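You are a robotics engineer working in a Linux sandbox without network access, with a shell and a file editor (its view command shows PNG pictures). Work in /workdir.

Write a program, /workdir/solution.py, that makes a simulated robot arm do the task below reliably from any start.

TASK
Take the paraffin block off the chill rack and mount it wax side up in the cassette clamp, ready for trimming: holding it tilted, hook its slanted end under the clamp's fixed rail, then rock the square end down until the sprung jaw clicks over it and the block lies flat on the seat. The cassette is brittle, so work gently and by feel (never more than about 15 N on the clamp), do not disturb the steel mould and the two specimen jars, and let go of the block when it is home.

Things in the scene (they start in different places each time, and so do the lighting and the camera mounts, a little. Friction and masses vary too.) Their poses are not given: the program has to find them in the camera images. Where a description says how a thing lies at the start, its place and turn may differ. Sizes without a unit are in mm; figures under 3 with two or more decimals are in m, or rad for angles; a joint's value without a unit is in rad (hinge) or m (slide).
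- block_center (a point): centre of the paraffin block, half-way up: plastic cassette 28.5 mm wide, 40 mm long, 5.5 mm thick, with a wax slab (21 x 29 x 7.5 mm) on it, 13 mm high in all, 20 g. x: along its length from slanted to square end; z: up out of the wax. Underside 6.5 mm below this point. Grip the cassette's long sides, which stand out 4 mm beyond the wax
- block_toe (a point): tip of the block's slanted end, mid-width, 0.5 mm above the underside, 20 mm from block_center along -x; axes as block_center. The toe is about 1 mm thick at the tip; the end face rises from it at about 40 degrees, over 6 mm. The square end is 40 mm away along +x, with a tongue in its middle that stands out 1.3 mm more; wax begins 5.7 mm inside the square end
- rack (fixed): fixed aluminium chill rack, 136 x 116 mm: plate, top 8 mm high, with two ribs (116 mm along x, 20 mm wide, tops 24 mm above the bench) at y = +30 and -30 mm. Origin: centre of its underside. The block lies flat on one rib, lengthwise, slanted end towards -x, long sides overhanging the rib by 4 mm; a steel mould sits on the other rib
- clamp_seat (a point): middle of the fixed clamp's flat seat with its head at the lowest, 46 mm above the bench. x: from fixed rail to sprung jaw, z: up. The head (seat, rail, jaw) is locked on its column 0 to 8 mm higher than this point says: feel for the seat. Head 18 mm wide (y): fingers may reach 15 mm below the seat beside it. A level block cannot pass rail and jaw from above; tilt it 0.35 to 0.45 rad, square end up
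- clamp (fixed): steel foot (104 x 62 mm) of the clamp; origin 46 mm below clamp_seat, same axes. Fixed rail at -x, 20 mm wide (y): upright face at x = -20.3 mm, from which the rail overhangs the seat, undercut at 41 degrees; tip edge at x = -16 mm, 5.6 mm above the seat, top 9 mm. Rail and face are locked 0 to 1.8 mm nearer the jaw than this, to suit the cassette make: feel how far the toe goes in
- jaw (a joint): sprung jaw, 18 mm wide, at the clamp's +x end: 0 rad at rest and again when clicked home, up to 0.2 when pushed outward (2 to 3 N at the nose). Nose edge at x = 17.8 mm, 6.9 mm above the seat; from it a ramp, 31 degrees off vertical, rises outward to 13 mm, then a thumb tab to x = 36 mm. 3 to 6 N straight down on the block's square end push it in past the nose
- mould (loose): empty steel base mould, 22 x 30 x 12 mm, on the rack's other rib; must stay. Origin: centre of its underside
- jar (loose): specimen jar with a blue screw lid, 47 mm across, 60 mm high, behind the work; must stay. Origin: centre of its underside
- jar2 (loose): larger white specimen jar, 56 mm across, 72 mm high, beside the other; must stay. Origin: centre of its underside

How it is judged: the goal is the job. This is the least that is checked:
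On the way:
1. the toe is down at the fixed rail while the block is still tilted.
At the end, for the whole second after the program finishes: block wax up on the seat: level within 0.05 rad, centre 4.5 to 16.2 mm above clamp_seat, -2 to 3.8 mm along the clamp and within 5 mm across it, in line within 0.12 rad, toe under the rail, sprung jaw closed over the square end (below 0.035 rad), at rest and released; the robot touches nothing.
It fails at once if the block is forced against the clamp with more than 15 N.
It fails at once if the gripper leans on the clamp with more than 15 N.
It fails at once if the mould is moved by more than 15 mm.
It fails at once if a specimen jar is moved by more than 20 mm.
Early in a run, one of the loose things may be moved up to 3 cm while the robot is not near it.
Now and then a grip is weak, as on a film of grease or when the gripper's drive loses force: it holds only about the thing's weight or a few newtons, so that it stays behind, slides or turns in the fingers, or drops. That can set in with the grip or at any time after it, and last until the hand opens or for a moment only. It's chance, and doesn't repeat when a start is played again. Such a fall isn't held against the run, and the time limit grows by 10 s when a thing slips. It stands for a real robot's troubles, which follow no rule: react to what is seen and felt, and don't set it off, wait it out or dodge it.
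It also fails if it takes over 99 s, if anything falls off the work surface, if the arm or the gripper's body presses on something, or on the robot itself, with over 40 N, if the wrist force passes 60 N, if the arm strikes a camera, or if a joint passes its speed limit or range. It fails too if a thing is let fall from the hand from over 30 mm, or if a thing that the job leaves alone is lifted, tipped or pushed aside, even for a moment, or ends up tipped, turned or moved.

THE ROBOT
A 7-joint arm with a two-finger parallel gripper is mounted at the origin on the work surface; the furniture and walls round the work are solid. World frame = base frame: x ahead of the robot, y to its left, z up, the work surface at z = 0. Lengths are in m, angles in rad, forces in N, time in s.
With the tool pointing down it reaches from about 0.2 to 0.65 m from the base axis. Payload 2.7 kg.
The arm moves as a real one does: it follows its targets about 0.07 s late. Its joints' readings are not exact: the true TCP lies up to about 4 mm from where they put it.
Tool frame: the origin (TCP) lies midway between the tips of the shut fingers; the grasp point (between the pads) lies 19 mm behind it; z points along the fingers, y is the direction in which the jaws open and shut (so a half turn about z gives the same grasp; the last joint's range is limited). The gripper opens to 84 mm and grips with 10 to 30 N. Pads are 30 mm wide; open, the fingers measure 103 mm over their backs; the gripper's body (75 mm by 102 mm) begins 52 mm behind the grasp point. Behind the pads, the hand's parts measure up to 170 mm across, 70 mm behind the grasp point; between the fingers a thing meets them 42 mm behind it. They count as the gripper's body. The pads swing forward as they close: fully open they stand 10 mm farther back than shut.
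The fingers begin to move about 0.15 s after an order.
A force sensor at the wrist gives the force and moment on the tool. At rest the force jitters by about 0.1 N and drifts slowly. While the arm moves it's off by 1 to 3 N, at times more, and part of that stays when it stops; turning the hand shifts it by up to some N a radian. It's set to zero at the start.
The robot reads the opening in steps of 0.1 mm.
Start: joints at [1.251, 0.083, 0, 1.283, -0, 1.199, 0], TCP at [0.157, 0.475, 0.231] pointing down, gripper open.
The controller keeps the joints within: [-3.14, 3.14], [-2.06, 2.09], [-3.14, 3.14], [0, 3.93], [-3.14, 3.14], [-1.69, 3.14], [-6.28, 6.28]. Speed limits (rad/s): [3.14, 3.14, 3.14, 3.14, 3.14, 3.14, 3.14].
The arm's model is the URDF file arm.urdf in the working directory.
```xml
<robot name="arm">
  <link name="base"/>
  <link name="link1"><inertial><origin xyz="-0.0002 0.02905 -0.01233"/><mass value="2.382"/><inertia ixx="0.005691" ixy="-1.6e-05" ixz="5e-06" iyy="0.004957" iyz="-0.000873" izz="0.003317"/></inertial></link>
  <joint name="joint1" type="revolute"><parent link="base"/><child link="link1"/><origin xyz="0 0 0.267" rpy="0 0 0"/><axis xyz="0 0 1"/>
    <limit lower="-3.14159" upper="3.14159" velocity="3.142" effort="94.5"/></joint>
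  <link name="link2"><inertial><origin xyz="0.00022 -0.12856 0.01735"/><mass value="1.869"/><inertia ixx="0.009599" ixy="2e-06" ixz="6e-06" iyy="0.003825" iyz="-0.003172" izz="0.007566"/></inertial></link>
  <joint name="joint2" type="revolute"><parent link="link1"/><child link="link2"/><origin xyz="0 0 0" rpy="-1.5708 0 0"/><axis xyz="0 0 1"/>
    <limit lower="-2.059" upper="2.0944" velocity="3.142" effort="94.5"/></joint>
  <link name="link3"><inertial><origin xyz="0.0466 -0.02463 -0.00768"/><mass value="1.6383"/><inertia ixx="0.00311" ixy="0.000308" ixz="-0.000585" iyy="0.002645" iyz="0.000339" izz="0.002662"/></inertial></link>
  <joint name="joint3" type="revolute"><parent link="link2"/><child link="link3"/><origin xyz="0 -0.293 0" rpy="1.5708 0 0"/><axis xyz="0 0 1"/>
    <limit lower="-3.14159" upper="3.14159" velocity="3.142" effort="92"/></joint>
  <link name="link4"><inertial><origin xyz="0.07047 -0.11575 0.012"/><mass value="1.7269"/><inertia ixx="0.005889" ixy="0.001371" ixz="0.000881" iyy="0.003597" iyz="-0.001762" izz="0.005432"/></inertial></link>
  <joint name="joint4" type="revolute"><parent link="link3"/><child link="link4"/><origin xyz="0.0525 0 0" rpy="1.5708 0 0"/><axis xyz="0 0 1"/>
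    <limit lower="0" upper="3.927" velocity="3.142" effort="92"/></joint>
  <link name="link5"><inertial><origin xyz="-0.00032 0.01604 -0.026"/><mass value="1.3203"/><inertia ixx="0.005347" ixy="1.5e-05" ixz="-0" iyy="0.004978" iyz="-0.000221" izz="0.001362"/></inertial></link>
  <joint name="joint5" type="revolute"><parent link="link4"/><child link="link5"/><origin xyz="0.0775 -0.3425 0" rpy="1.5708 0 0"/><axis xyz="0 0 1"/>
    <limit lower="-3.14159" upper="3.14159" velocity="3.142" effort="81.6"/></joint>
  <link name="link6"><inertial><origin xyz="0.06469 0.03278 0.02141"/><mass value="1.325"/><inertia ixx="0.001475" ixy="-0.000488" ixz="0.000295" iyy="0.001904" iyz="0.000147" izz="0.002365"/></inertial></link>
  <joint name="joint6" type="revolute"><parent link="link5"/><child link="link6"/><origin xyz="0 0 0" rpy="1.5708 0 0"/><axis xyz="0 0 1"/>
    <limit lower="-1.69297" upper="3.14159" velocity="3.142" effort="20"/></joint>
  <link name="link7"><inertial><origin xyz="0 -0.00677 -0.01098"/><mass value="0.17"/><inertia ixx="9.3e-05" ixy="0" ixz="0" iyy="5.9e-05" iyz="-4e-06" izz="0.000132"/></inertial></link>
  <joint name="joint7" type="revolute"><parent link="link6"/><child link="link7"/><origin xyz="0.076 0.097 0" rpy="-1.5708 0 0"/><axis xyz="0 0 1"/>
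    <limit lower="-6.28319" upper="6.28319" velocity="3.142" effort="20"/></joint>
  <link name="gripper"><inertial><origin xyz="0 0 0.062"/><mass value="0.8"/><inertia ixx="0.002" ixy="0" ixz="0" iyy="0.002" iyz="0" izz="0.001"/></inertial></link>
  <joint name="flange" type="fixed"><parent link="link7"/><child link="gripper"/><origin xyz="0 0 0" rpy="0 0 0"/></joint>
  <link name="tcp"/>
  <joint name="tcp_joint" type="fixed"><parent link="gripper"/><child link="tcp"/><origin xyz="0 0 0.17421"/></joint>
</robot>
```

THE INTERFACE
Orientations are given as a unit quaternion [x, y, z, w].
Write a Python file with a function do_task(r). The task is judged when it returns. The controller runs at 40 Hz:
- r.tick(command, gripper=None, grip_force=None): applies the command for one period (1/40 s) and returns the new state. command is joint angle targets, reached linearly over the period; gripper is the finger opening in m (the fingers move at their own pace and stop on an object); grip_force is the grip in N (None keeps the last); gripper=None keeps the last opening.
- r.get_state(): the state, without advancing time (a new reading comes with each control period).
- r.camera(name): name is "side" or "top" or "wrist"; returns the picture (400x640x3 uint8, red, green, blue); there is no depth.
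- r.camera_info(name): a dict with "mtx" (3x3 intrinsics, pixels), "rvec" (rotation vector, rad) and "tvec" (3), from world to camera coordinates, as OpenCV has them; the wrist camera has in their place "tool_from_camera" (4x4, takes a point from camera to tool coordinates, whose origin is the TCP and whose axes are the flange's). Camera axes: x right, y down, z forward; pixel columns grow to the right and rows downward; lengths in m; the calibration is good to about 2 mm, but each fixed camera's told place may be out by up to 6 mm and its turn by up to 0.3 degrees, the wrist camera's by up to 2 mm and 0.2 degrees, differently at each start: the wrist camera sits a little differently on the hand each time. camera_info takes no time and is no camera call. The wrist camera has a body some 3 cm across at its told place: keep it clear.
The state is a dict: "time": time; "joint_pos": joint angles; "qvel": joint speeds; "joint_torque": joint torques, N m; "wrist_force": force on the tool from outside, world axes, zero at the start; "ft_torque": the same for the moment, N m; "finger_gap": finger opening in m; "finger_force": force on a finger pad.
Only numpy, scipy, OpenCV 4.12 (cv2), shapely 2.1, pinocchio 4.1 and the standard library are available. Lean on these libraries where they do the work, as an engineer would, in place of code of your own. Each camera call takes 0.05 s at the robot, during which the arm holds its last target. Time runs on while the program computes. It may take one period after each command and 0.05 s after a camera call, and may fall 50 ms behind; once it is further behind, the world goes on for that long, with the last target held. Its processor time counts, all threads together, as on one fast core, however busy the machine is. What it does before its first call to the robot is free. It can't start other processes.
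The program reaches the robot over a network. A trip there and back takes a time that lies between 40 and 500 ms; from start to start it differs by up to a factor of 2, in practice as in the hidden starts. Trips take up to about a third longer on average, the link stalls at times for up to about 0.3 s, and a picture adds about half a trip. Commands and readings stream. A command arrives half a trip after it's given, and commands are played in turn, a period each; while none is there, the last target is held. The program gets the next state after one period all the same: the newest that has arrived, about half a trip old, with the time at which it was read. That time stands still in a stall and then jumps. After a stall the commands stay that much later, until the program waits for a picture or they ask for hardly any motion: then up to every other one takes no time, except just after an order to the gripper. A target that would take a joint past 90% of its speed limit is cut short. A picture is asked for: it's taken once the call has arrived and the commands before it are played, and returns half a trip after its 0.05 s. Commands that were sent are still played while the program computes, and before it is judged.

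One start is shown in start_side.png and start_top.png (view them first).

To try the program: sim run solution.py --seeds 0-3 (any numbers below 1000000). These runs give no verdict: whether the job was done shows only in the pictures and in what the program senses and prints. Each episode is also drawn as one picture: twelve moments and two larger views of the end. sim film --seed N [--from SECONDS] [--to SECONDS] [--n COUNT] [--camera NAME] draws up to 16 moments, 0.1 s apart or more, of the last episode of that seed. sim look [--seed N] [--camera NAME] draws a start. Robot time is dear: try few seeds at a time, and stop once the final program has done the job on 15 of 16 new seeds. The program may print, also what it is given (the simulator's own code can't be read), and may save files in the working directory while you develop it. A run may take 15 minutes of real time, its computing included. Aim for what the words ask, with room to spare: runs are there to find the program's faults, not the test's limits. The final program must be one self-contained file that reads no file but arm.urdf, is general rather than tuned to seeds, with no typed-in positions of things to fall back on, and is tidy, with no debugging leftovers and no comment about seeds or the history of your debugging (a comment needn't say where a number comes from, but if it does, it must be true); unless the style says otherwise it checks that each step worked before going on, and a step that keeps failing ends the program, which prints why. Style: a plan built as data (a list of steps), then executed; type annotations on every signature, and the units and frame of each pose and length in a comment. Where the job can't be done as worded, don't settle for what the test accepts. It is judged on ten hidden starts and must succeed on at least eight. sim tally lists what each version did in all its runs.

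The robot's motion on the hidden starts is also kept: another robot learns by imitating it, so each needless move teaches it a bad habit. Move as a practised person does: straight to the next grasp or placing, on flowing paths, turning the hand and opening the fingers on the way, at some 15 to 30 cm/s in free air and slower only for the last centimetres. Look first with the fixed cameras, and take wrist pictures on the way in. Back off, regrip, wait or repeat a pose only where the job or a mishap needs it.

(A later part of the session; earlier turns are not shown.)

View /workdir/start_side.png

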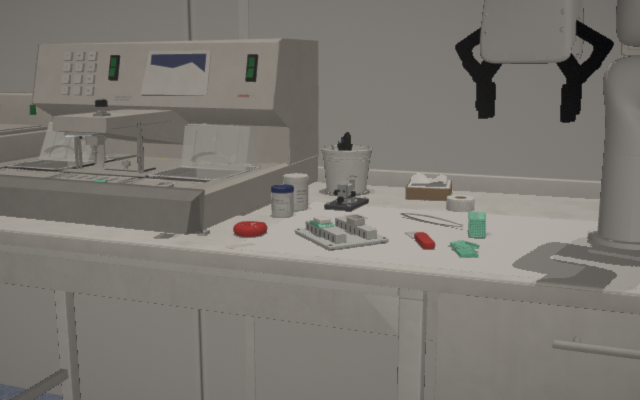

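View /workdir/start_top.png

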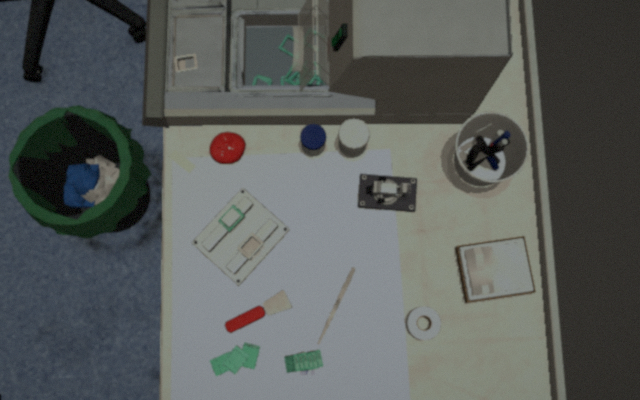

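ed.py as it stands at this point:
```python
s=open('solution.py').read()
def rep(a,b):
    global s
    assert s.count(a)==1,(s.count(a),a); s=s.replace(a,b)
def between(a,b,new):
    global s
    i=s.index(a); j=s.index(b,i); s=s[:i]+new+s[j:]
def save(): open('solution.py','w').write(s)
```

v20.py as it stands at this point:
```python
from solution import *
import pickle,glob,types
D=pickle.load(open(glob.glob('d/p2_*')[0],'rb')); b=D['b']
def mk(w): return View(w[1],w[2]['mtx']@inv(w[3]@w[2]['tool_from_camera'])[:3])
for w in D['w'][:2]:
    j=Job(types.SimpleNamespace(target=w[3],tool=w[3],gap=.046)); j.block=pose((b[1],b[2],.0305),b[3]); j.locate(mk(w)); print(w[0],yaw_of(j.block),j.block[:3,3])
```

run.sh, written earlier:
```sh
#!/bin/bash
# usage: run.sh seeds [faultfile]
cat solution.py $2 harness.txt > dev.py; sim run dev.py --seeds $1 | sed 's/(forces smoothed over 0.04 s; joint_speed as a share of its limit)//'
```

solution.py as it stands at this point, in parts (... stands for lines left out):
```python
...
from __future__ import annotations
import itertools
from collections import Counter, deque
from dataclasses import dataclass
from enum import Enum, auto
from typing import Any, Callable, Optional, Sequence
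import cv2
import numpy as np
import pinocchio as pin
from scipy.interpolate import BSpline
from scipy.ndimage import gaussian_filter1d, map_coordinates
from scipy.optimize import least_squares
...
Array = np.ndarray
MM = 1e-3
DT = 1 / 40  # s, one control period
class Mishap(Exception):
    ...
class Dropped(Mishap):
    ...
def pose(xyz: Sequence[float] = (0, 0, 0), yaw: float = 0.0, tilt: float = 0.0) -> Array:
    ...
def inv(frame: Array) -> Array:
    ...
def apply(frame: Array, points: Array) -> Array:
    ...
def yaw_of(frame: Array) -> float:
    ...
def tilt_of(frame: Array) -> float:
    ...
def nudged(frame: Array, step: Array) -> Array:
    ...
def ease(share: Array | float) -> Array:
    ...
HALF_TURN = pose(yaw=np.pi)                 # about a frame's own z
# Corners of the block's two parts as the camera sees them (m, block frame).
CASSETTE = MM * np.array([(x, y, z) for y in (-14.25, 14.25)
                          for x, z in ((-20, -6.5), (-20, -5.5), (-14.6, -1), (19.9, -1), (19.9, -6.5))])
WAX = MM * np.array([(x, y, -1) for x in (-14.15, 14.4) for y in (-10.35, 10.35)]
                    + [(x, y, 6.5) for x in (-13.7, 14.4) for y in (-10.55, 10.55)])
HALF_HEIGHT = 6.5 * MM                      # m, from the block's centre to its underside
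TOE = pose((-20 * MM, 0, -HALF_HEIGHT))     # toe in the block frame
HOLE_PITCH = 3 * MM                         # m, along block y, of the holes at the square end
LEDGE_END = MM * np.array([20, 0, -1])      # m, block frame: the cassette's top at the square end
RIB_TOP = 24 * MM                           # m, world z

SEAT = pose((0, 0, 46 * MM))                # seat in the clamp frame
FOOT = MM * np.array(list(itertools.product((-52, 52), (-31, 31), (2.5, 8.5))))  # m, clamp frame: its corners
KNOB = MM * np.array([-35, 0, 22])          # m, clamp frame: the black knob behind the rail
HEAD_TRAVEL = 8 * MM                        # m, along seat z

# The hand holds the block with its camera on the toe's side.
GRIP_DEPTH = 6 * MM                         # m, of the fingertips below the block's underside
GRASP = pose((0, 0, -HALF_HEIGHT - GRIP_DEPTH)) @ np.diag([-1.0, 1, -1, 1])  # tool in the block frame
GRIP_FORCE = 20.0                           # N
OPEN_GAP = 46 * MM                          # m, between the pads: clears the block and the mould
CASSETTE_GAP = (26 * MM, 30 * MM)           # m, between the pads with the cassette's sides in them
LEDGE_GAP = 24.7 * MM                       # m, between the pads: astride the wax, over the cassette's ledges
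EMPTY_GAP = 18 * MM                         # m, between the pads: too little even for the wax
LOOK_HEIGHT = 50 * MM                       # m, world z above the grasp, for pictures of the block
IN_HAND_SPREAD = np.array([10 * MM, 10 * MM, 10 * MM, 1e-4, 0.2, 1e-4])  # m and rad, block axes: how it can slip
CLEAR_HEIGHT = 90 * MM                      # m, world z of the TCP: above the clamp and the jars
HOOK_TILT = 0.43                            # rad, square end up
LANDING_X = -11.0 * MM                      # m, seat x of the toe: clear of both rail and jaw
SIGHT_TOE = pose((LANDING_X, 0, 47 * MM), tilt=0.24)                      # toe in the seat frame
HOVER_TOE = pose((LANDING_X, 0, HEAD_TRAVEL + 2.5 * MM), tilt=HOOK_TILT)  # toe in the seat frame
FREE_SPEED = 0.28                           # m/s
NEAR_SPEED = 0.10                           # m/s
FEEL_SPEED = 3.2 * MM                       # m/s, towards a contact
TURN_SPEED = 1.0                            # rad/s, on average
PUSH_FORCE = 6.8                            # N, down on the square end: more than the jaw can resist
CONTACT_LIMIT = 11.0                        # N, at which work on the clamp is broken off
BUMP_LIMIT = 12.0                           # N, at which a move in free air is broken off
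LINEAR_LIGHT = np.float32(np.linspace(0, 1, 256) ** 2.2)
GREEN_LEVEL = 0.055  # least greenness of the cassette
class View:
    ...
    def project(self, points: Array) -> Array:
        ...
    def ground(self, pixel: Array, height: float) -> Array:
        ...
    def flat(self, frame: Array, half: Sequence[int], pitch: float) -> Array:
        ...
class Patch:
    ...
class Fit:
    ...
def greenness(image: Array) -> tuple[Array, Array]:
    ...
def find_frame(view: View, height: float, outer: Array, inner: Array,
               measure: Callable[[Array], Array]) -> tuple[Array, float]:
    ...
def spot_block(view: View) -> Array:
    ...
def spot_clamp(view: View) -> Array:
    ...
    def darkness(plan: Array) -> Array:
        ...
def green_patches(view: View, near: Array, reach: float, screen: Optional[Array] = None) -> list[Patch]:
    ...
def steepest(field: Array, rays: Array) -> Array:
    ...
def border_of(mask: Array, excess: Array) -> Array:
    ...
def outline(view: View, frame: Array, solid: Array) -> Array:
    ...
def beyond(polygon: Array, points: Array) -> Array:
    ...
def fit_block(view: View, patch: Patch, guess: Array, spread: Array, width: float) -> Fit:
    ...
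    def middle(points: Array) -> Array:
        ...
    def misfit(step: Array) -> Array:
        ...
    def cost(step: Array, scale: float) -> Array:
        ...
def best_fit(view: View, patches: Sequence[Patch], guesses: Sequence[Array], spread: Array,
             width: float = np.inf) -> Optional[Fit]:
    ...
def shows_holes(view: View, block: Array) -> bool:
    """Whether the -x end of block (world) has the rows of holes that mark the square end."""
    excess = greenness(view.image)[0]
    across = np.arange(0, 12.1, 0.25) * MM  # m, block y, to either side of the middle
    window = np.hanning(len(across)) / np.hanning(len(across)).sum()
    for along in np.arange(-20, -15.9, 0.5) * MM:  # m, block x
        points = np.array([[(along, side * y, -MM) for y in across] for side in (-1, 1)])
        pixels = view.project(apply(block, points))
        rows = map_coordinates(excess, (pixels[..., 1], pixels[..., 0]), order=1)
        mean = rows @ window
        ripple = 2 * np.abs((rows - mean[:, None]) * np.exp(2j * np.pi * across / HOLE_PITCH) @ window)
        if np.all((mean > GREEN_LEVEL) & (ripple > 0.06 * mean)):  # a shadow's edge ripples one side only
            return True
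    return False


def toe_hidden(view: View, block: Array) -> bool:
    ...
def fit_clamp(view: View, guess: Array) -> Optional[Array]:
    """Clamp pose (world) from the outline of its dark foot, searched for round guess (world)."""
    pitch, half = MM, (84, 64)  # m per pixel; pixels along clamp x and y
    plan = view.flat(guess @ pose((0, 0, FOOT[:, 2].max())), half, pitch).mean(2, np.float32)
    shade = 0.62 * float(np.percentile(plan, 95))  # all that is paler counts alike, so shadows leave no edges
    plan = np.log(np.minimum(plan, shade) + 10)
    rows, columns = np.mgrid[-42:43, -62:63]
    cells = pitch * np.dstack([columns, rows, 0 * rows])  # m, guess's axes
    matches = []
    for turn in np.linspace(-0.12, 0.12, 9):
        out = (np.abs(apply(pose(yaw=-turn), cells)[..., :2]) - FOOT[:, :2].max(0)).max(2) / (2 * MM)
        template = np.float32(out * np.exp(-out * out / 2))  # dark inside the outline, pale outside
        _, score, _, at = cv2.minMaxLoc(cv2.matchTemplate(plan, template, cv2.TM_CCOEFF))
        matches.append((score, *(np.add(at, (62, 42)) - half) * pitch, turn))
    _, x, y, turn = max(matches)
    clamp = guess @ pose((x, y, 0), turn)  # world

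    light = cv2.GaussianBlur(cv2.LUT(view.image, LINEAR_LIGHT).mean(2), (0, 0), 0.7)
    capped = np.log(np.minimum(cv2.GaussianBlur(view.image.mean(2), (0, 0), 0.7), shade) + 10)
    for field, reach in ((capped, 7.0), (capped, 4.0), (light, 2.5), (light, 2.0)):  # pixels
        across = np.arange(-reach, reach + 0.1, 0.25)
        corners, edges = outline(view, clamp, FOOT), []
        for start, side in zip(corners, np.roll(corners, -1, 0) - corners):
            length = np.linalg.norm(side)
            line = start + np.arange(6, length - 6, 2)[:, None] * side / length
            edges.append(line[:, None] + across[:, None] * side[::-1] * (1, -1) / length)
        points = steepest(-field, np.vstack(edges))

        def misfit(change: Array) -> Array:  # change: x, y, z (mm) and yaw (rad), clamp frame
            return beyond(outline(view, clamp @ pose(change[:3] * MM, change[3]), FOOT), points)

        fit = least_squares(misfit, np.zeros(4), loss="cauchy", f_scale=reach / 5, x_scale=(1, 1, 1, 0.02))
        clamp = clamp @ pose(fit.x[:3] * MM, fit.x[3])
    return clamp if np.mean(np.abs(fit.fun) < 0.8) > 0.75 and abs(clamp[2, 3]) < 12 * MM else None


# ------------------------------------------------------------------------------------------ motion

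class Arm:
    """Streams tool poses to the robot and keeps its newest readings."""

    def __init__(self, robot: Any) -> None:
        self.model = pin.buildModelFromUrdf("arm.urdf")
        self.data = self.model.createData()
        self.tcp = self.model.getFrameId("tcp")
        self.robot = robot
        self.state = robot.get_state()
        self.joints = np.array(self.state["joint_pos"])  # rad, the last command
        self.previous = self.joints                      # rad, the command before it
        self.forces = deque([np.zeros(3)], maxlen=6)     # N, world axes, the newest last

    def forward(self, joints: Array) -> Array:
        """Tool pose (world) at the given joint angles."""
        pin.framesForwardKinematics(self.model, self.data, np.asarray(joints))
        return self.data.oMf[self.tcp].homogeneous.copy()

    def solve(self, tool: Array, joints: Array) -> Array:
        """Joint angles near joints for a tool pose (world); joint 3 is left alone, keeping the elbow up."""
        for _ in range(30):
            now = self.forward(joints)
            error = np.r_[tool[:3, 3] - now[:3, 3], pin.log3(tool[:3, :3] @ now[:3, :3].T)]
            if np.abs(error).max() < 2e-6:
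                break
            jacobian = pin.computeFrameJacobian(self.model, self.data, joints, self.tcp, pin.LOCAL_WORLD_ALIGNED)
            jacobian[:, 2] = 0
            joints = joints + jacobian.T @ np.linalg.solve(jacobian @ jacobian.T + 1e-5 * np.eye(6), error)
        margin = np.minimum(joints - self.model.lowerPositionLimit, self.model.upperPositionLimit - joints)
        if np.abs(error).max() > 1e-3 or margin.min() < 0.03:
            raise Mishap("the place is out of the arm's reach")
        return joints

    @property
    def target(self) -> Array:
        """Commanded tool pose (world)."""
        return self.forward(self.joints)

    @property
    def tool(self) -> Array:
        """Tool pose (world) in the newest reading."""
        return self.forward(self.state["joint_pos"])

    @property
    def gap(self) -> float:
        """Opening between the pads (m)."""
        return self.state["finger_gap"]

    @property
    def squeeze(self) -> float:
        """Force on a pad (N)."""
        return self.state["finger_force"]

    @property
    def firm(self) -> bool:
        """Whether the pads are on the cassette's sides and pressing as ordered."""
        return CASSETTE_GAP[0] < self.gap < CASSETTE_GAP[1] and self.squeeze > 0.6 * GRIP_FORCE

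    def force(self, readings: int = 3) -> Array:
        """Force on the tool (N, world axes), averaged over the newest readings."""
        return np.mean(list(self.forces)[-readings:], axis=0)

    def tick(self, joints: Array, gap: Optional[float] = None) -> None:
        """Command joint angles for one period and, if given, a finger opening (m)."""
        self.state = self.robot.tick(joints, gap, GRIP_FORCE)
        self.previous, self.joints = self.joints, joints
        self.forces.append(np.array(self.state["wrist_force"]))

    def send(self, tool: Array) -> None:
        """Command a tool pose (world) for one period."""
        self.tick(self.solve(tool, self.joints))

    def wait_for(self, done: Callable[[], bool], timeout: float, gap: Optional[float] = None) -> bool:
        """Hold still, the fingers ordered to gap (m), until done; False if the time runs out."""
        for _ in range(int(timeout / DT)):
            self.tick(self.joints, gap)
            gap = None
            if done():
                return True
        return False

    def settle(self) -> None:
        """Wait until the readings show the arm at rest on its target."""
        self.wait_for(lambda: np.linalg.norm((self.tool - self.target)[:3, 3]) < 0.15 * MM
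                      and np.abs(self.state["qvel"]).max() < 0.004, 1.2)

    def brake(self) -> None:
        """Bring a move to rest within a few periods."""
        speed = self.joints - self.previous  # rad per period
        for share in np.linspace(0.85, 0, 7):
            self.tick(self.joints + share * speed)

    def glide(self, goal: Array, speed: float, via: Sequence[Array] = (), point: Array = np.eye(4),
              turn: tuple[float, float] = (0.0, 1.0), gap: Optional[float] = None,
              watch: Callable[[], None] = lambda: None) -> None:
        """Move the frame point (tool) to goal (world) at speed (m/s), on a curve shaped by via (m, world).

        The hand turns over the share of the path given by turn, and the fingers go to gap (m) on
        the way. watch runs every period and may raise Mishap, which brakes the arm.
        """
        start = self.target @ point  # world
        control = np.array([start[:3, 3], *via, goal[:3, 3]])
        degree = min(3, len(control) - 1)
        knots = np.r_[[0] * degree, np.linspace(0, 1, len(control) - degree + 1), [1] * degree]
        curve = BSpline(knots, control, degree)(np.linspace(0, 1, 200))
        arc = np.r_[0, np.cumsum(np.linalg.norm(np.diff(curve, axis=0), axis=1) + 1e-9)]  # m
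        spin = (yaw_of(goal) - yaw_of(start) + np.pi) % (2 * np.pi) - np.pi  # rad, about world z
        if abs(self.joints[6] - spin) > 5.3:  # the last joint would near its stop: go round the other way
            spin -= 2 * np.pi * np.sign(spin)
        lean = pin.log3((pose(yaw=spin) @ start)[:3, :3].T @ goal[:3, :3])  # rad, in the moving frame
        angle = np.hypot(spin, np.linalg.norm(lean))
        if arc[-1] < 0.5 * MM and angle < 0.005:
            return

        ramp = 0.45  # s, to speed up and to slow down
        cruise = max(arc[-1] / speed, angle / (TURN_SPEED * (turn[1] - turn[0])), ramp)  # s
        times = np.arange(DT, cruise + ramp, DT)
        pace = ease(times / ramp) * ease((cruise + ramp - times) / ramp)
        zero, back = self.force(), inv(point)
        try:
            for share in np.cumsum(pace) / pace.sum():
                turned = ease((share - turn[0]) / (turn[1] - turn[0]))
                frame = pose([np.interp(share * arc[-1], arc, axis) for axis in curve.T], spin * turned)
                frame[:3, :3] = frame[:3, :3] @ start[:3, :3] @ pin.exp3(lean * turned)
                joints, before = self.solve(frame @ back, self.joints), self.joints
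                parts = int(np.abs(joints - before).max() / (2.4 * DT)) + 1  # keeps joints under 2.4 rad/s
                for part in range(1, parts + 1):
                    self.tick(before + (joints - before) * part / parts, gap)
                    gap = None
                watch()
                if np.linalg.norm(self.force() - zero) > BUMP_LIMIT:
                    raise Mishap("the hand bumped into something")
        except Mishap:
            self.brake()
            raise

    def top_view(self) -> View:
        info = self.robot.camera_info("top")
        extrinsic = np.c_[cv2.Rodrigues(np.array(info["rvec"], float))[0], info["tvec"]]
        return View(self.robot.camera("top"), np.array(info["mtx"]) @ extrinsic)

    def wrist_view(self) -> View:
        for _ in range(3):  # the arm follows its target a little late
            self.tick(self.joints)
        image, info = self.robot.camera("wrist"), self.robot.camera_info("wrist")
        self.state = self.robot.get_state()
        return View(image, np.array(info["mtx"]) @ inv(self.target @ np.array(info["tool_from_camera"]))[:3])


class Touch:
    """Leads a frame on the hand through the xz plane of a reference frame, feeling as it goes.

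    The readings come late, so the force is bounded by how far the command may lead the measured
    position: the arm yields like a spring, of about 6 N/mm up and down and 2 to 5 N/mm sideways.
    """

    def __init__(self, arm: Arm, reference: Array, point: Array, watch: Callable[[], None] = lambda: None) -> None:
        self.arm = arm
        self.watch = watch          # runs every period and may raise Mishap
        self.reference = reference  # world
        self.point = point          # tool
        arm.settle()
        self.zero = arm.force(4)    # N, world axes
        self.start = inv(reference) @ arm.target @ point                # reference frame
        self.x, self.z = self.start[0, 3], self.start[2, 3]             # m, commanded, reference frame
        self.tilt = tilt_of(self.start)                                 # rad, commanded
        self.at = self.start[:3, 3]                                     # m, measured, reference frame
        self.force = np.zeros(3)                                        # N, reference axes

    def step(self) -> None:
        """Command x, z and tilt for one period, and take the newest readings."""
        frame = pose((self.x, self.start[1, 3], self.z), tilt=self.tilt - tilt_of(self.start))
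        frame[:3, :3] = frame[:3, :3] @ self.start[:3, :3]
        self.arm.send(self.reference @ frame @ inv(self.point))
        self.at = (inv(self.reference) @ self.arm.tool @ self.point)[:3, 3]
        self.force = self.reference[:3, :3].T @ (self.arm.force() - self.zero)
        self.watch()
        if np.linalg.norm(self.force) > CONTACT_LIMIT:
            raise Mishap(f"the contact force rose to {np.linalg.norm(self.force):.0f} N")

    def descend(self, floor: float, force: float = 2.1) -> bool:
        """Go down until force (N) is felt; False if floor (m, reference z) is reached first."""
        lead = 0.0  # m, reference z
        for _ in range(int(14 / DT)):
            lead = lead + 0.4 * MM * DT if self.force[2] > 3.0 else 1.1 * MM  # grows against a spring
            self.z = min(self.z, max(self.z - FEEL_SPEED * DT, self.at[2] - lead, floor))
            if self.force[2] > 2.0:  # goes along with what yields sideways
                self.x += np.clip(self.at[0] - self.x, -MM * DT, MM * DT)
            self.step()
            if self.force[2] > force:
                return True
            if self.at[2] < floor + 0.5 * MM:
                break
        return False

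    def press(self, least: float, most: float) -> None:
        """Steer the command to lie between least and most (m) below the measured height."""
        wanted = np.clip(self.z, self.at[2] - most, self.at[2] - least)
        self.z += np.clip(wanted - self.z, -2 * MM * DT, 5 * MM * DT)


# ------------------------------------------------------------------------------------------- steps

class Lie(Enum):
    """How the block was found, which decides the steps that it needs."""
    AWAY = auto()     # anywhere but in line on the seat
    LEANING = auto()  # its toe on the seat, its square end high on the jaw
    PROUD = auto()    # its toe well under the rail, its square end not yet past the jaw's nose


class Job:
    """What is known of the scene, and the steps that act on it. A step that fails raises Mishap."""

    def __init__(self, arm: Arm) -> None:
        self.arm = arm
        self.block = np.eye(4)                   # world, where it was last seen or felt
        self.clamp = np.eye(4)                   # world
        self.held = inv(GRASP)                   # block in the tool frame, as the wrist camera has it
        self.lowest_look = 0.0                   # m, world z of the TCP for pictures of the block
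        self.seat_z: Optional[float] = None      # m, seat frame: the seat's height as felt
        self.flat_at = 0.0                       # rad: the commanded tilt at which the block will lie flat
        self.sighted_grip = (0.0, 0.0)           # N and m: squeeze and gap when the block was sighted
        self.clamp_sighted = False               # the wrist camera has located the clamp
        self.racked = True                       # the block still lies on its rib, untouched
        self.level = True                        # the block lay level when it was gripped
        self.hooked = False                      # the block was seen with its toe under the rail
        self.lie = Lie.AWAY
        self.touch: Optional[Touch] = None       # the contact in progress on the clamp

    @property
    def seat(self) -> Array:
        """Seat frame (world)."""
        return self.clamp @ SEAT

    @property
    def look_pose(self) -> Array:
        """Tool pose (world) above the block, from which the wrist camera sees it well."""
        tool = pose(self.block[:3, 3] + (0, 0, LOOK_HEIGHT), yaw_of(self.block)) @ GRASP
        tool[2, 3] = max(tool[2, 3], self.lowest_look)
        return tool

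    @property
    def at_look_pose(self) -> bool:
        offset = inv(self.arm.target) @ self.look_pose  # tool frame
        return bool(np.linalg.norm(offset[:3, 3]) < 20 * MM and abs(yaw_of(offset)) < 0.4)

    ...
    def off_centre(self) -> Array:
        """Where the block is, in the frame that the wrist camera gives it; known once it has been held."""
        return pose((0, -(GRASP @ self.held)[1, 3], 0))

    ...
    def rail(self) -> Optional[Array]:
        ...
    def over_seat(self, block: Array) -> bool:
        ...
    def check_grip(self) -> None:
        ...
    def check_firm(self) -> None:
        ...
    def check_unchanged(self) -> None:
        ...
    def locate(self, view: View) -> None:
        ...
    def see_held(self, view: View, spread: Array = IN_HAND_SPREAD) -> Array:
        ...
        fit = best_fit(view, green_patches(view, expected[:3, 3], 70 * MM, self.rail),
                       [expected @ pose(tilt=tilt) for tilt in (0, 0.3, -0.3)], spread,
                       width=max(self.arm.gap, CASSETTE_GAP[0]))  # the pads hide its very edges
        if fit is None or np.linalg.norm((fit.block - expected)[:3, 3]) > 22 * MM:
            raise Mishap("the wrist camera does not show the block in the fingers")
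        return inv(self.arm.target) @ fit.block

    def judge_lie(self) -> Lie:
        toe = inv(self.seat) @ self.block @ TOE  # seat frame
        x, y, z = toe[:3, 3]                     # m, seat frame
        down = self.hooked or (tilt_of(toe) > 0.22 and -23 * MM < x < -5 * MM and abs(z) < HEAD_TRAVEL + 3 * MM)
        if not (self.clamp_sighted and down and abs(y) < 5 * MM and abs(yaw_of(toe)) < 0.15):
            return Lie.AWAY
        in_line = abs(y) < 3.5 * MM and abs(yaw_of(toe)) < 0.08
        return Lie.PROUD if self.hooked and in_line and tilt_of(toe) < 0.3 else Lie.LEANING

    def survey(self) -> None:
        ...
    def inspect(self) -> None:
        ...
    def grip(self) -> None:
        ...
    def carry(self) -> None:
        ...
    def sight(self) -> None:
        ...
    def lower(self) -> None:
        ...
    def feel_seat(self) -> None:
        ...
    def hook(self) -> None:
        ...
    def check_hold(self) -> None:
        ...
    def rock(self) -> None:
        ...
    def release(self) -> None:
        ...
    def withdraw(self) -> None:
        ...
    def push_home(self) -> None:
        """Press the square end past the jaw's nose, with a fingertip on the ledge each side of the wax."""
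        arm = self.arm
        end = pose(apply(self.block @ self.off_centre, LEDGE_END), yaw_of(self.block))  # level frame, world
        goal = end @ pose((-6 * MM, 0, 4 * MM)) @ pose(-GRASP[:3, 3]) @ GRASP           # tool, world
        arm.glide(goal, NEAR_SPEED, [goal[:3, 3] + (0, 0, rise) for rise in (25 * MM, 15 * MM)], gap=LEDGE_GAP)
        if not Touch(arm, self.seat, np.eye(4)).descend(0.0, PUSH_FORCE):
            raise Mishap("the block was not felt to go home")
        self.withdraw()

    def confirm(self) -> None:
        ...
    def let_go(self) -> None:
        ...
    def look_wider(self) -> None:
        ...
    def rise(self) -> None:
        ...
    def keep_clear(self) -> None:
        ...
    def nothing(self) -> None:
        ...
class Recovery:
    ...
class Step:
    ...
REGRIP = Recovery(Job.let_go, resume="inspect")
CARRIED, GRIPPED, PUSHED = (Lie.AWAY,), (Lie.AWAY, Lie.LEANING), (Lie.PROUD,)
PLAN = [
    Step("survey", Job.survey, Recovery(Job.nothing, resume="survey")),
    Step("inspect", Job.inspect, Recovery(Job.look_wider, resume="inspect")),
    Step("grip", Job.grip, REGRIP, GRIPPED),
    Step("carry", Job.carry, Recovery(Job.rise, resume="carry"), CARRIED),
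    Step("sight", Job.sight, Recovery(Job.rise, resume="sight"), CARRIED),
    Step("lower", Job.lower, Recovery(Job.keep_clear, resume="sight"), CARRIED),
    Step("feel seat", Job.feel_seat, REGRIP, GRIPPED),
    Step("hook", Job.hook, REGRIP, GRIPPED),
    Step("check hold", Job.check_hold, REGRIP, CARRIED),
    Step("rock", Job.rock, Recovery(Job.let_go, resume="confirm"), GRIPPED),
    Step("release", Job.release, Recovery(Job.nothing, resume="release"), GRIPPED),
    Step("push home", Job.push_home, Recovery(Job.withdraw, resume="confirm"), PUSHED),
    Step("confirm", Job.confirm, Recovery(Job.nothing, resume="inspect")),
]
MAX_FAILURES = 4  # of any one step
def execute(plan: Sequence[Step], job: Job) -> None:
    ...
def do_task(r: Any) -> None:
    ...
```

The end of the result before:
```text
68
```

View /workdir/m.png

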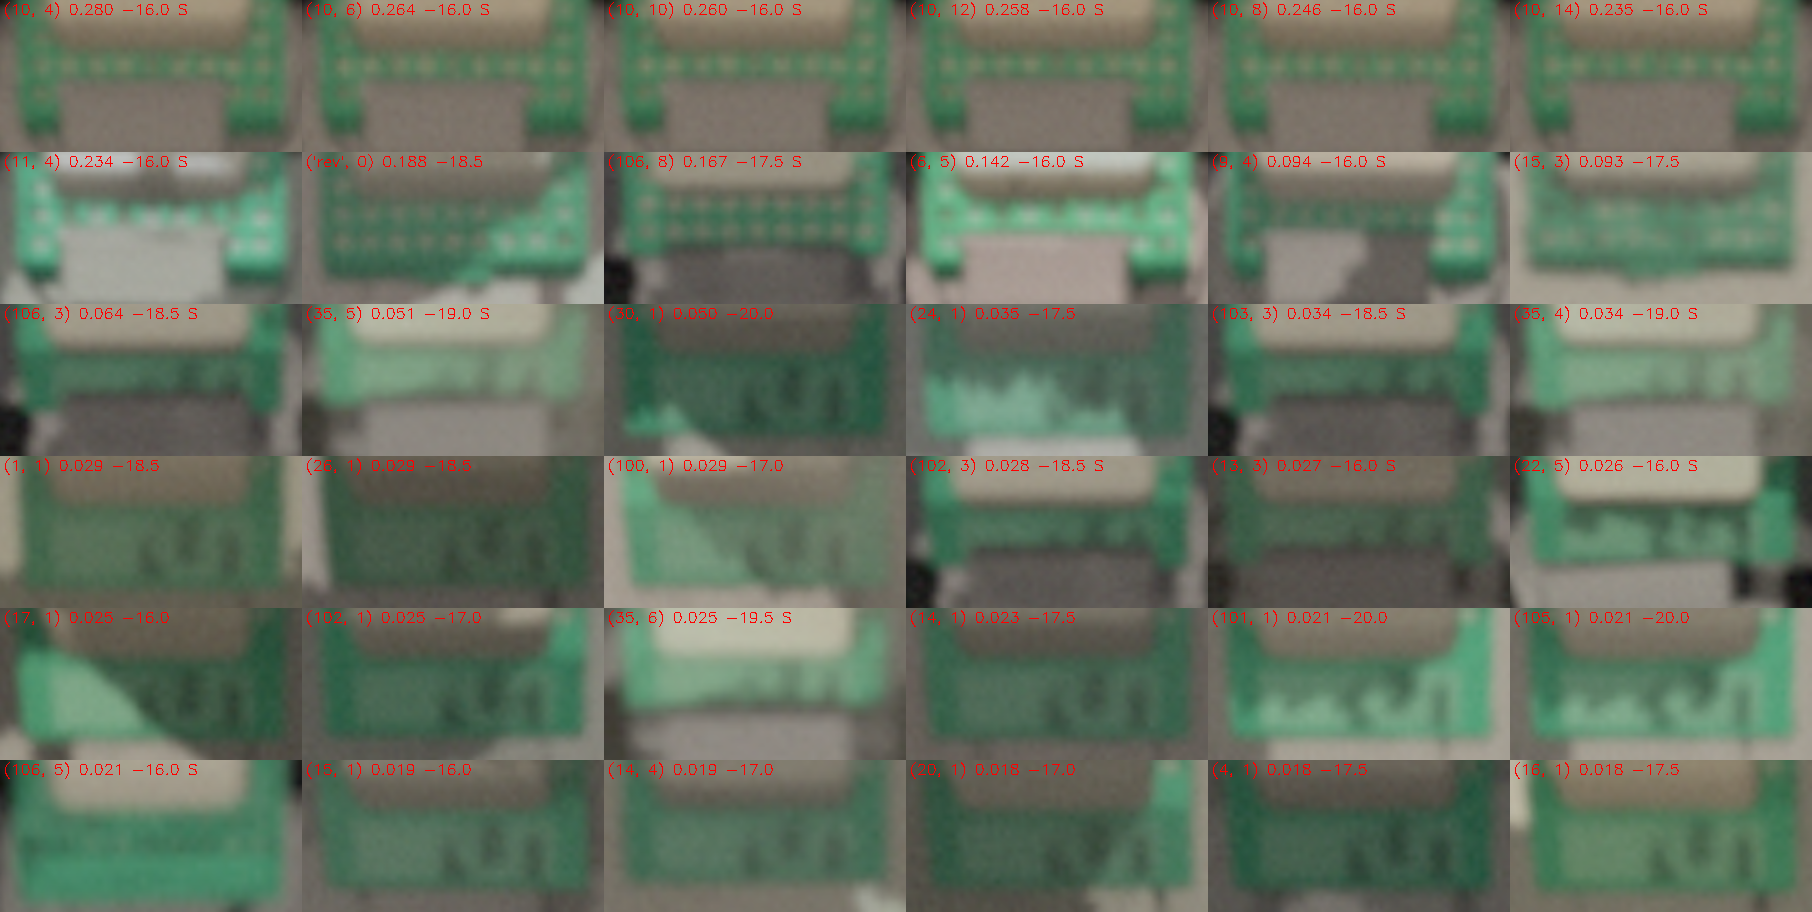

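```bash
cd /workdir && cat > v24.py <<'E'
from solution import *
import pickle
I=[i for i in pickle.load(open('holes.pkl','rb')) if not i['hooked']]
POS=[(10,4),(10,6),(10,10),(10,12),(10,8),(10,14),(11,4),('rev',0),(106,8),(6,5),(9,4),(15,3)]
res={}
for it in I:
    view=View(it['image'],it['matrix']); block=it['block']; excess=greenness(view.image)[0]
    L=cv2.GaussianBlur(cv2.LUT(view.image,LINEAR_LIGHT),(0,0),.7); ratio=np.log((L[...,1]+.01)/(L[...,0]+.01))
    across = np.arange(0, 12.1, 0.25) * MM; window = np.hanning(len(across)) / np.hanning(len(across)).sum(); B={}
    for along in np.arange(-20, -15.9, 0.5) * MM:
        points = np.array([[(along, side * y, -MM) for y in across] for side in (-1, 1)]); pixels = view.project(apply(block, points))
        ex = map_coordinates(excess, (pixels[..., 1], pixels[..., 0]), order=1)
        if (ex@window).min()<GREEN_LEVEL: continue
        for nm,fld in(('ex',excess),('ratio',ratio)):
            rows = map_coordinates(fld, (pixels[..., 1], pixels[..., 0]), order=1); mean = rows @ window
            c = -2 * ((rows - mean[:, None]) * np.exp(2j * np.pi * across / HOLE_PITCH) @ window)/mean
            for k,v in(('absmin',abs(c).min()),('remin',c.real.min()),('remean',c.real.mean())): B[nm,k]=max(B.get((nm,k),0),v)
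    for k in B: res.setdefault(k,[]).append((B[k],it['tag']))
for k,v in res.items():
    p=sorted(round(x,3) for x,t in v if t in POS); n=sorted(((round(float(x),3),t) for x,t in v if t not in POS),key=lambda a:-a[0])
    print(k,np.array(p[:5]),n[:4])
E
python3 v24.py
```

```text
('ex', 'absmin') [0.093 0.094 0.142 0.167 0.188] [(0.064, (106, 3)), (0.051, (35, 5)), (0.05, (30, 1)), (0.035, (24, 1))]
('ex', 'remin') [0.066 0.093 0.113 0.142 0.181] [(0.021, (106, 5)), (0.015, (13, 3)), (0.01, (22, 5)), (0.005, (104, 1))]
('ex', 'remean') [0.079 0.098 0.139 0.145 0.199] [(0.033, (13, 3)), (0.024, (106, 5)), (0.019, (22, 5)), (0.018, (24, 1))]
('ratio', 'absmin') [0.11  0.148 0.197 0.207 0.253] [(0.069, (35, 5)), (0.056, (13, 3)), (0.049, (106, 3)), (0.033, (35, 4))]
('ratio', 'remin') [0.11  0.14  0.142 0.179 0.196] [(0.049, (13, 3)), (0.029, (106, 5)), (0.024, (102, 1)), (0.022, (104, 1))]
('ratio', 'remean') [0.121 0.144 0.175 0.208 0.237] [(0.067, (13, 3)), (0.032, (106, 5)), (0.027, (11, 1)), (0.026, (102, 1))]
```

```bash
cd /workdir && python3 - <<'E'
from ed import *
rep("""        ripple = 2 * np.abs((rows - mean[:, None]) * np.exp(2j * np.pi * across / HOLE_PITCH) @ window)
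        if np.all((mean > GREEN_LEVEL) & (ripple > 0.06 * mean)):""","""        ripple = 2 * (mean[:, None] - rows) * np.cos(2 * np.pi * across / HOLE_PITCH) @ window
        if np.all((mean > GREEN_LEVEL) & (ripple > 0.04 * mean)):""")
rep("HOLE_PITCH = 3 * MM                         # m, along block y, of the holes at the square end",
    "HOLE_PITCH = 3 * MM                         # m, along block y from the middle, of the holes at the square end")
save()
E
python3 v20.py; for A in 0 .35; do python3 bench.py solution $A b| grep "^inspect\|^confirm\|^rack"; done
(cat fault.txt; echo "FAULT=make_fault('hook',1.0,0.0292)") > f.txt; ./run.sh 311 f.txt; (cat fault.txt; echo "FAULT=make_fault('rock',1.45,0.0292)") > f.txt; ./run.sh 312 f.txt
```

```text
rev -0.44570877011772025 [0.47956814 0.19594231 0.03025745]
b70 -0.4436216352282377 [0.47991279 0.19461512 0.03041067]
rack 35 mean [ 0.03  0.01 -0.05  0.    0.93] sd [0.05 0.02 0.09 0.  ] max [0.13 0.06 0.24 0.  ] minq 0.91 FAIL []
confirm 38 mean [-0.01  0.   -0.07  0.77  0.9 ] sd [0.28 0.02 0.15 3.32] max [ 1.13  0.1   0.52 15.57] minq 0.85 FAIL []
inspect 35 mean [-0.01  0.01 -0.17  0.92  0.85] sd [0.32 0.04 0.36 5.67] max [ 1.15  0.15  1.64 18.27] minq 0.69 FAIL [(10, 10, 'flip'), (15, 2, 'flip')]
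rack 35 mean [ 0.   -0.    0.01  0.    0.92] sd [0.08 0.02 0.15 0.  ] max [0.28 0.05 0.53 0.  ] minq 0.82 FAIL []
confirm 38 mean [-0.   -0.   -0.    0.21  0.91] sd [0.26 0.02 0.17 2.48] max [ 1.31  0.07  0.32 13.2 ] minq 0.85 FAIL []
inspect 35 mean [ 0.01  0.01 -0.16  1.15  0.85] sd [0.24 0.06 0.41 4.96] max [ 0.96  0.27  1.88 20.13] minq 0.69 FAIL [(10, 10, 'flip'), (15, 2, 'flip')]
seed 311: ran (23.12 s, 0.17 s of it while the program computed)
  peaks : {'wrist_N': 8.41, 'joint_speed': 0.66}
  printed:
    0.0 survey  | 3.0 inspect [484.49 158.71  31.29] yaw -0.64 tilt 0.00 AWAY
    4.4 grip  | 6.0 carry  | 6.4 sight clamp [ 482.05 -109.89    0.51] -1.40 held [ 0.87 -0.58 -0.86] -0.000
    7.7 lower  | 10.7 feel seat [-10.95   0.04   3.66] | [FAULT hook+1.0] 12.1 s, hook: the grip is not firm: 0 N at 28.8 mm
    14.0 inspect [ 481.53 -110.6    63.5 ] yaw -1.40 tilt 0.41 LEANING
    15.6 grip  | 16.0 feel seat [-15.15   0.12   3.02] | 17.5 hook [-18.59   0.01   3.13] | 20.0 rock [-20.46   0.26   3.41]
    21.3 release  | 21.7 confirm [ 0.82 -0.23  0.65] tilt -0.041 yaw -0.001
    The block is mounted.
    /workdir/d/r_1799226682.446.pkl
seed 311 drawn, picture: /workdir/pics/film_65_311.png
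1 run
seed 312: ran (29.38 s, 0.06 s of it while the program computed)
  peaks : {'wrist_N': 8.55, 'joint_speed': 0.25}
  printed:
    0.0 survey  | 3.5 inspect [532.63  70.62  32.74] yaw -1.63 tilt -0.00 AWAY
    5.1 grip  | 6.5 carry  | 7.0 sight clamp [ 536.99 -129.58    2.97] -1.49 held [ 1.   0.8 -0.5] -0.000
    8.2 lower  | 11.4 feel seat [-10.96   0.05   3.89] | 13.9 hook [-17.12  -0.02   4.05] | 14.6 check hold [-0.05 -0.01  0.21] -0.003 | [FAULT rock+1.45] 16.5 s, rock: the grip is not firm: 10 N at 28.1 mm
    18.4 s, confirm: the block is not home: tilted 0.22 rad
    18.9 inspect [ 537.21 -128.5    62.64] yaw -1.49 tilt 0.25 PROUD
    27.4 push home  | 27.9 confirm [1.43 0.1  0.36] tilt -0.023 yaw 0.003
    The block is mounted.
    /workdir/d/r_1799226782.390.pkl
seed 312 drawn, picture: /workdir/pics/film_66_312.png
1 run
```

```bash
cd /workdir && python3 - <<'E'
from ed import *
rep("GRASP = pose((0, 0, -HALF_HEIGHT - GRIP_DEPTH)) @ np.diag([-1.0, 1, -1, 1])  # tool in the block frame",
"FINGERS_DOWN = np.diag([-1.0, 1, -1, 1])    # the tool's axes in the block frame\nGRASP = pose((0, 0, -HALF_HEIGHT - GRIP_DEPTH)) @ FINGERS_DOWN  # tool in the block frame")
rep("@ pose(-GRASP[:3, 3]) @ GRASP           # tool, world","@ FINGERS_DOWN                          # tool, world")
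rep('"""Where the block is, in the frame that the wrist camera gives it; known once it has been held."""',
    '"""Correction (block frame) for the wrist camera\'s sideways error, known once the block has been held."""')
rep("""    def at_look_pose(self) -> bool:
""","""    def at_look_pose(self) -> bool:
        \"\"\"Whether the hand is near enough to look_pose for a good picture.\"\"\"
""")
rep("""    def judge_lie(self) -> Lie:
""","""    def judge_lie(self) -> Lie:
        \"\"\"How the block, as last seen, lies on the clamp.\"\"\"
""")
rep("        self.lie = Lie.AWAY\n","        self.lie = Lie.AWAY                      # how the block was last found\n")
rep("        arm.glide(goal, NEAR_SPEED, [goal[:3, 3] + (0, 0, rise) for rise in (25 * MM, 15 * MM)], gap=LEDGE_GAP)\n",
"        via = [goal[:3, 3] + (0, 0, rise) for rise in (25 * MM, 15 * MM)]               # m, world\n        arm.glide(goal, NEAR_SPEED, via, gap=LEDGE_GAP)\n")
save()
E
awk 'length>120{print FILENAME": "FNR}' solution.py; python3 -m pyflakes solution.py 2>&1 | head; python3 - <<'E'
import ast
t=ast.parse(open('/workdir/solution.py').read()); src=open('/workdir/solution.py').read()
for n in ast.walk(t):
    if isinstance(n,ast.FunctionDef):
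        if n.returns is None or any(a.annotation is None and a.arg!='self' for a in n.args.args): print('unannotated',n.name)
        if src.count(n.name)<2: print('unused',n.name)
for n in t.body:
    if isinstance(n,ast.Assign):
        for x in ast.walk(n.targets[0]):
            if isinstance(x,ast.Name) and src.count(x.id)<2: print('unused',x.id)
E
sed -n 80,130p solution.py; sed -n '/^class Touch/,/^    def survey/p' solution.py | head -110; sed -n '/def release/,/def confirm/p' solution.py; md5sum solution.py; sim run solution.py --seeds 400-407
```

```text
unused do_task


HALF_TURN = pose(yaw=np.pi)                 # about a frame's own z

# Corners of the block's two parts as the camera sees them (m, block frame).
CASSETTE = MM * np.array([(x, y, z) for y in (-14.25, 14.25)
                          for x, z in ((-20, -6.5), (-20, -5.5), (-14.6, -1), (19.9, -1), (19.9, -6.5))])
WAX = MM * np.array([(x, y, -1) for x in (-14.15, 14.4) for y in (-10.35, 10.35)]
                    + [(x, y, 6.5) for x in (-13.7, 14.4) for y in (-10.55, 10.55)])
HALF_HEIGHT = 6.5 * MM                      # m, from the block's centre to its underside
TOE = pose((-20 * MM, 0, -HALF_HEIGHT))     # toe in the block frame
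HOLE_PITCH = 3 * MM                         # m, along block y from the middle, of the holes at the square end
LEDGE_END = MM * np.array([20, 0, -1])      # m, block frame: the cassette's top at the square end
RIB_TOP = 24 * MM                           # m, world z

SEAT = pose((0, 0, 46 * MM))                # seat in the clamp frame
FOOT = MM * np.array(list(itertools.product((-52, 52), (-31, 31), (2.5, 8.5))))  # m, clamp frame: its corners
KNOB = MM * np.array([-35, 0, 22])          # m, clamp frame: the black knob behind the rail
HEAD_TRAVEL = 8 * MM                        # m, along seat z

# The hand holds the block with its camera on the toe's side.
GRIP_DEPTH = 6 * MM                         # m, of the fingertips below the block's underside
FINGERS_DOWN = np.diag([-1.0, 1, -1, 1])    # the tool's axes in the block frame
GRASP = pose((0, 0, -HALF_HEIGHT - GRIP_DEPTH)) @ FINGERS_DOWN  # tool in the block frame
GRIP_FORCE = 20.0                           # N
OPEN_GAP = 46 * MM                          # m, between the pads: clears the block and the mould
CASSETTE_GAP = (26 * MM, 30 * MM)           # m, between the pads with the cassette's sides in them
LEDGE_GAP = 24.7 * MM                       # m, between the pads: astride the wax, over the cassette's ledges
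EMPTY_GAP = 18 * MM                         # m, between the pads: too little even for the wax
LOOK_HEIGHT = 50 * MM                       # m, world z above the grasp, for pictures of the block
IN_HAND_SPREAD = np.array([10 * MM, 10 * MM, 10 * MM, 1e-4, 0.2, 1e-4])  # m and rad, block axes: how it can slip
CLEAR_HEIGHT = 90 * MM                      # m, world z of the TCP: above the clamp and the jars

HOOK_TILT = 0.43                            # rad, square end up
LANDING_X = -11.0 * MM                      # m, seat x of the toe: clear of both rail and jaw
SIGHT_TOE = pose((LANDING_X, 0, 47 * MM), tilt=0.24)                      # toe in the seat frame
HOVER_TOE = pose((LANDING_X, 0, HEAD_TRAVEL + 2.5 * MM), tilt=HOOK_TILT)  # toe in the seat frame

FREE_SPEED = 0.28                           # m/s
NEAR_SPEED = 0.10                           # m/s
FEEL_SPEED = 3.2 * MM                       # m/s, towards a contact
TURN_SPEED = 1.0                            # rad/s, on average
PUSH_FORCE = 6.8                            # N, down on the square end: more than the jaw can resist
CONTACT_LIMIT = 11.0                        # N, at which work on the clamp is broken off
BUMP_LIMIT = 12.0                           # N, at which a move in free air is broken off


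# ------------------------------------------------------------------------------------------ vision

# Undoes the cameras' gamma: in linear light a blurred edge keeps its place whatever lies behind it.
LINEAR_LIGHT = np.float32(np.linspace(0, 1, 256) ** 2.2)
class Touch:
    """Leads a frame on the hand through the xz plane of a reference frame, feeling as it goes.

    The readings come late, so the force is bounded by how far the command may lead the measured
    position: the arm yields like a spring, of about 6 N/mm up and down and 2 to 5 N/mm sideways.
    """

    def __init__(self, arm: Arm, reference: Array, point: Array, watch: Callable[[], None] = lambda: None) -> None:
        self.arm = arm
        self.watch = watch          # runs every period and may raise Mishap
        self.reference = reference  # world
        self.point = point          # tool
        arm.settle()
        self.zero = arm.force(4)    # N, world axes
        self.start = inv(reference) @ arm.target @ point                # reference frame
        self.x, self.z = self.start[0, 3], self.start[2, 3]             # m, commanded, reference frame
        self.tilt = tilt_of(self.start)                                 # rad, commanded
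        self.at = self.start[:3, 3]                                     # m, measured, reference frame
        self.force = np.zeros(3)                                        # N, reference axes

    def step(self) -> None:
        """Command x, z and tilt for one period, and take the newest readings."""
        frame = pose((self.x, self.start[1, 3], self.z), tilt=self.tilt - tilt_of(self.start))
        frame[:3, :3] = frame[:3, :3] @ self.start[:3, :3]
        self.arm.send(self.reference @ frame @ inv(self.point))
        self.at = (inv(self.reference) @ self.arm.tool @ self.point)[:3, 3]
        self.force = self.reference[:3, :3].T @ (self.arm.force() - self.zero)
        self.watch()
        if np.linalg.norm(self.force) > CONTACT_LIMIT:
            raise Mishap(f"the contact force rose to {np.linalg.norm(self.force):.0f} N")

    def descend(self, floor: float, force: float = 2.1) -> bool:
        """Go down until force (N) is felt; False if floor (m, reference z) is reached first."""
        lead = 0.0  # m, reference z
        for _ in range(int(14 / DT)):
            lead = lead + 0.4 * MM * DT if self.force[2] > 3.0 else 1.1 * MM  # grows against a spring
            self.z = min(self.z, max(self.z - FEEL_SPEED * DT, self.at[2] - lead, floor))
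            if self.force[2] > 2.0:  # goes along with what yields sideways
                self.x += np.clip(self.at[0] - self.x, -MM * DT, MM * DT)
            self.step()
            if self.force[2] > force:
                return True
            if self.at[2] < floor + 0.5 * MM:
                break
        return False

    def press(self, least: float, most: float) -> None:
        """Steer the command to lie between least and most (m) below the measured height."""
        wanted = np.clip(self.z, self.at[2] - most, self.at[2] - least)
        self.z += np.clip(wanted - self.z, -2 * MM * DT, 5 * MM * DT)


# ------------------------------------------------------------------------------------------- steps

class Lie(Enum):
    """How the block was found, which decides the steps that it needs."""
    AWAY = auto()     # anywhere but in line on the seat
    LEANING = auto()  # its toe on the seat, its square end high on the jaw
    PROUD = auto()    # its toe well under the rail, its square end not yet past the jaw's nose


class Job:
    """What is known of the scene, and the steps that act on it. A step that fails raises Mishap."""

    def __init__(self, arm: Arm) -> None:
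        self.arm = arm
        self.block = np.eye(4)                   # world, where it was last seen or felt
        self.clamp = np.eye(4)                   # world
        self.held = inv(GRASP)                   # block in the tool frame, as the wrist camera has it
        self.lowest_look = 0.0                   # m, world z of the TCP for pictures of the block
        self.seat_z: Optional[float] = None      # m, seat frame: the seat's height as felt
        self.flat_at = 0.0                       # rad: the commanded tilt at which the block will lie flat
        self.sighted_grip = (0.0, 0.0)           # N and m: squeeze and gap when the block was sighted
        self.clamp_sighted = False               # the wrist camera has located the clamp
        self.racked = True                       # the block still lies on its rib, untouched
        self.level = True                        # the block lay level when it was gripped
        self.hooked = False                      # the block was seen with its toe under the rail
        self.lie = Lie.AWAY                      # how the block was last found
        self.touch: Optional[Touch] = None       # the contact in progress on the clamp

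    @property
    def seat(self) -> Array:
        """Seat frame (world)."""
        return self.clamp @ SEAT

    @property
    def look_pose(self) -> Array:
        """Tool pose (world) above the block, from which the wrist camera sees it well."""
        tool = pose(self.block[:3, 3] + (0, 0, LOOK_HEIGHT), yaw_of(self.block)) @ GRASP
        tool[2, 3] = max(tool[2, 3], self.lowest_look)
        return tool

    @property
    def at_look_pose(self) -> bool:
        """Whether the hand is near enough to look_pose for a good picture."""
        offset = inv(self.arm.target) @ self.look_pose  # tool frame
        return bool(np.linalg.norm(offset[:3, 3]) < 20 * MM and abs(yaw_of(offset)) < 0.4)

    @property
    def off_centre(self) -> Array:
        """Correction (block frame) for the wrist camera's sideways error, known once the block has been held."""
        return pose((0, -(GRASP @ self.held)[1, 3], 0))

    @property
    def rail(self) -> Optional[Array]:
        """Corners (m, world) of a box round the rail's lip, which hides a hooked toe."""
        if not self.clamp_sighted:
            return None
        low, high = (0.0, HEAD_TRAVEL) if self.seat_z is None else (self.seat_z, self.seat_z)
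        return apply(self.seat, np.array(list(itertools.product(
    def release(self) -> None:
        """Open the fingers and draw them up, clear of the block."""
        arm = self.arm
        self.block = arm.target @ self.held
        if not arm.wait_for(lambda: arm.gap > CASSETTE_GAP[1], 3.0, gap=OPEN_GAP):
            raise Mishap("the fingers do not open")
        self.withdraw()

    def withdraw(self) -> None:
        """Draw the fingers straight up, to where the wrist camera sees the block."""
        via = [self.arm.target[:3, 3] + (0, 0, 25 * MM)]  # m, world
        self.arm.glide(self.look_pose, 1.5 * NEAR_SPEED, via, turn=(0.3, 1.0), gap=OPEN_GAP)

    def push_home(self) -> None:
        """Press the square end past the jaw's nose, with a fingertip on the ledge each side of the wax."""
        arm = self.arm
        end = pose(apply(self.block @ self.off_centre, LEDGE_END), yaw_of(self.block))  # level frame, world
        goal = end @ pose((-6 * MM, 0, 4 * MM)) @ FINGERS_DOWN                          # tool, world
        via = [goal[:3, 3] + (0, 0, rise) for rise in (25 * MM, 15 * MM)]               # m, world
        arm.glide(goal, NEAR_SPEED, via, gap=LEDGE_GAP)
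        if not Touch(arm, self.seat, np.eye(4)).descend(0.0, PUSH_FORCE):
            raise Mishap("the block was not felt to go home")
        self.withdraw()

    def confirm(self) -> None:
f62fcebb2fb7987e412d587618be9f54  solution.py
seed 400: ran (19.26 s, 0.13 s of it while the program computed)
  peaks (forces smoothed over 0.04 s; joint_speed as a share of its limit): {'wrist_N': 6.11, 'joint_speed': 0.4}
  printed:
    The block is mounted.
seed 401: ran (25.97 s, 0.12 s of it while the program computed)
  peaks (forces smoothed over 0.04 s; joint_speed as a share of its limit): {'wrist_N': 9.5, 'joint_speed': 0.6}
  printed:
    13.5 s, feel seat: the seat was not felt
    The block is mounted.
seed 402: ran (21.87 s, 0.05 s of it while the program computed)
  peaks (forces smoothed over 0.04 s; joint_speed as a share of its limit): {'wrist_N': 6.79, 'joint_speed': 0.38}
  printed:
    The block is mounted.
seed 403: ran (18.0 s, 0.07 s of it while the program computed)
  peaks (forces smoothed over 0.04 s; joint_speed as a share of its limit): {'wrist_N': 5.99, 'joint_speed': 0.59}
  printed:
    The block is mounted.
seed 404: ran (24.42 s, 0.15 s of it while the program computed)
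  peaks (forces smoothed over 0.04 s; joint_speed as a share of its limit): {'wrist_N': 5.08, 'joint_speed': 0.52}
  printed:
    5.7 s, carry: the block slipped out of the fingers
    The block is mounted.
seed 405: ran (20.94 s, 0.05 s of it while the program computed)
  peaks (forces smoothed over 0.04 s; joint_speed as a share of its limit): {'wrist_N': 5.12, 'joint_speed': 0.53}
  printed:
    The block is mounted.
seed 406: ran (19.06 s, 0.07 s of it while the program computed)
  peaks (forces smoothed over 0.04 s; joint_speed as a share of its limit): {'wrist_N': 4.93, 'joint_speed': 0.41}
  printed:
    The block is mounted.
seed 407: ran (20.67 s, 0.05 s of it while the program computed)
  peaks (forces smoothed over 0.04 s; joint_speed as a share of its limit): {'wrist_N': 7.07, 'joint_speed': 0.36}
  printed:
    6.7 s, lower: the grip changed from 1 to 28 N
    The block is mounted.
seed 400 drawn, picture: /workdir/pics/film_74_400.png
seed 401 drawn, picture: /workdir/pics/film_74_401.png
seed 402 drawn, picture: /workdir/pics/film_74_402.png
seed 403 drawn, picture: /workdir/pics/film_74_403.png
seed 404 drawn, picture: /workdir/pics/film_74_404.png
seed 405 drawn, picture: /workdir/pics/film_74_405.png
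seed 406 drawn, picture: /workdir/pics/film_74_406.png
seed 407 drawn, picture: /workdir/pics/film_74_407.png
8 run
```

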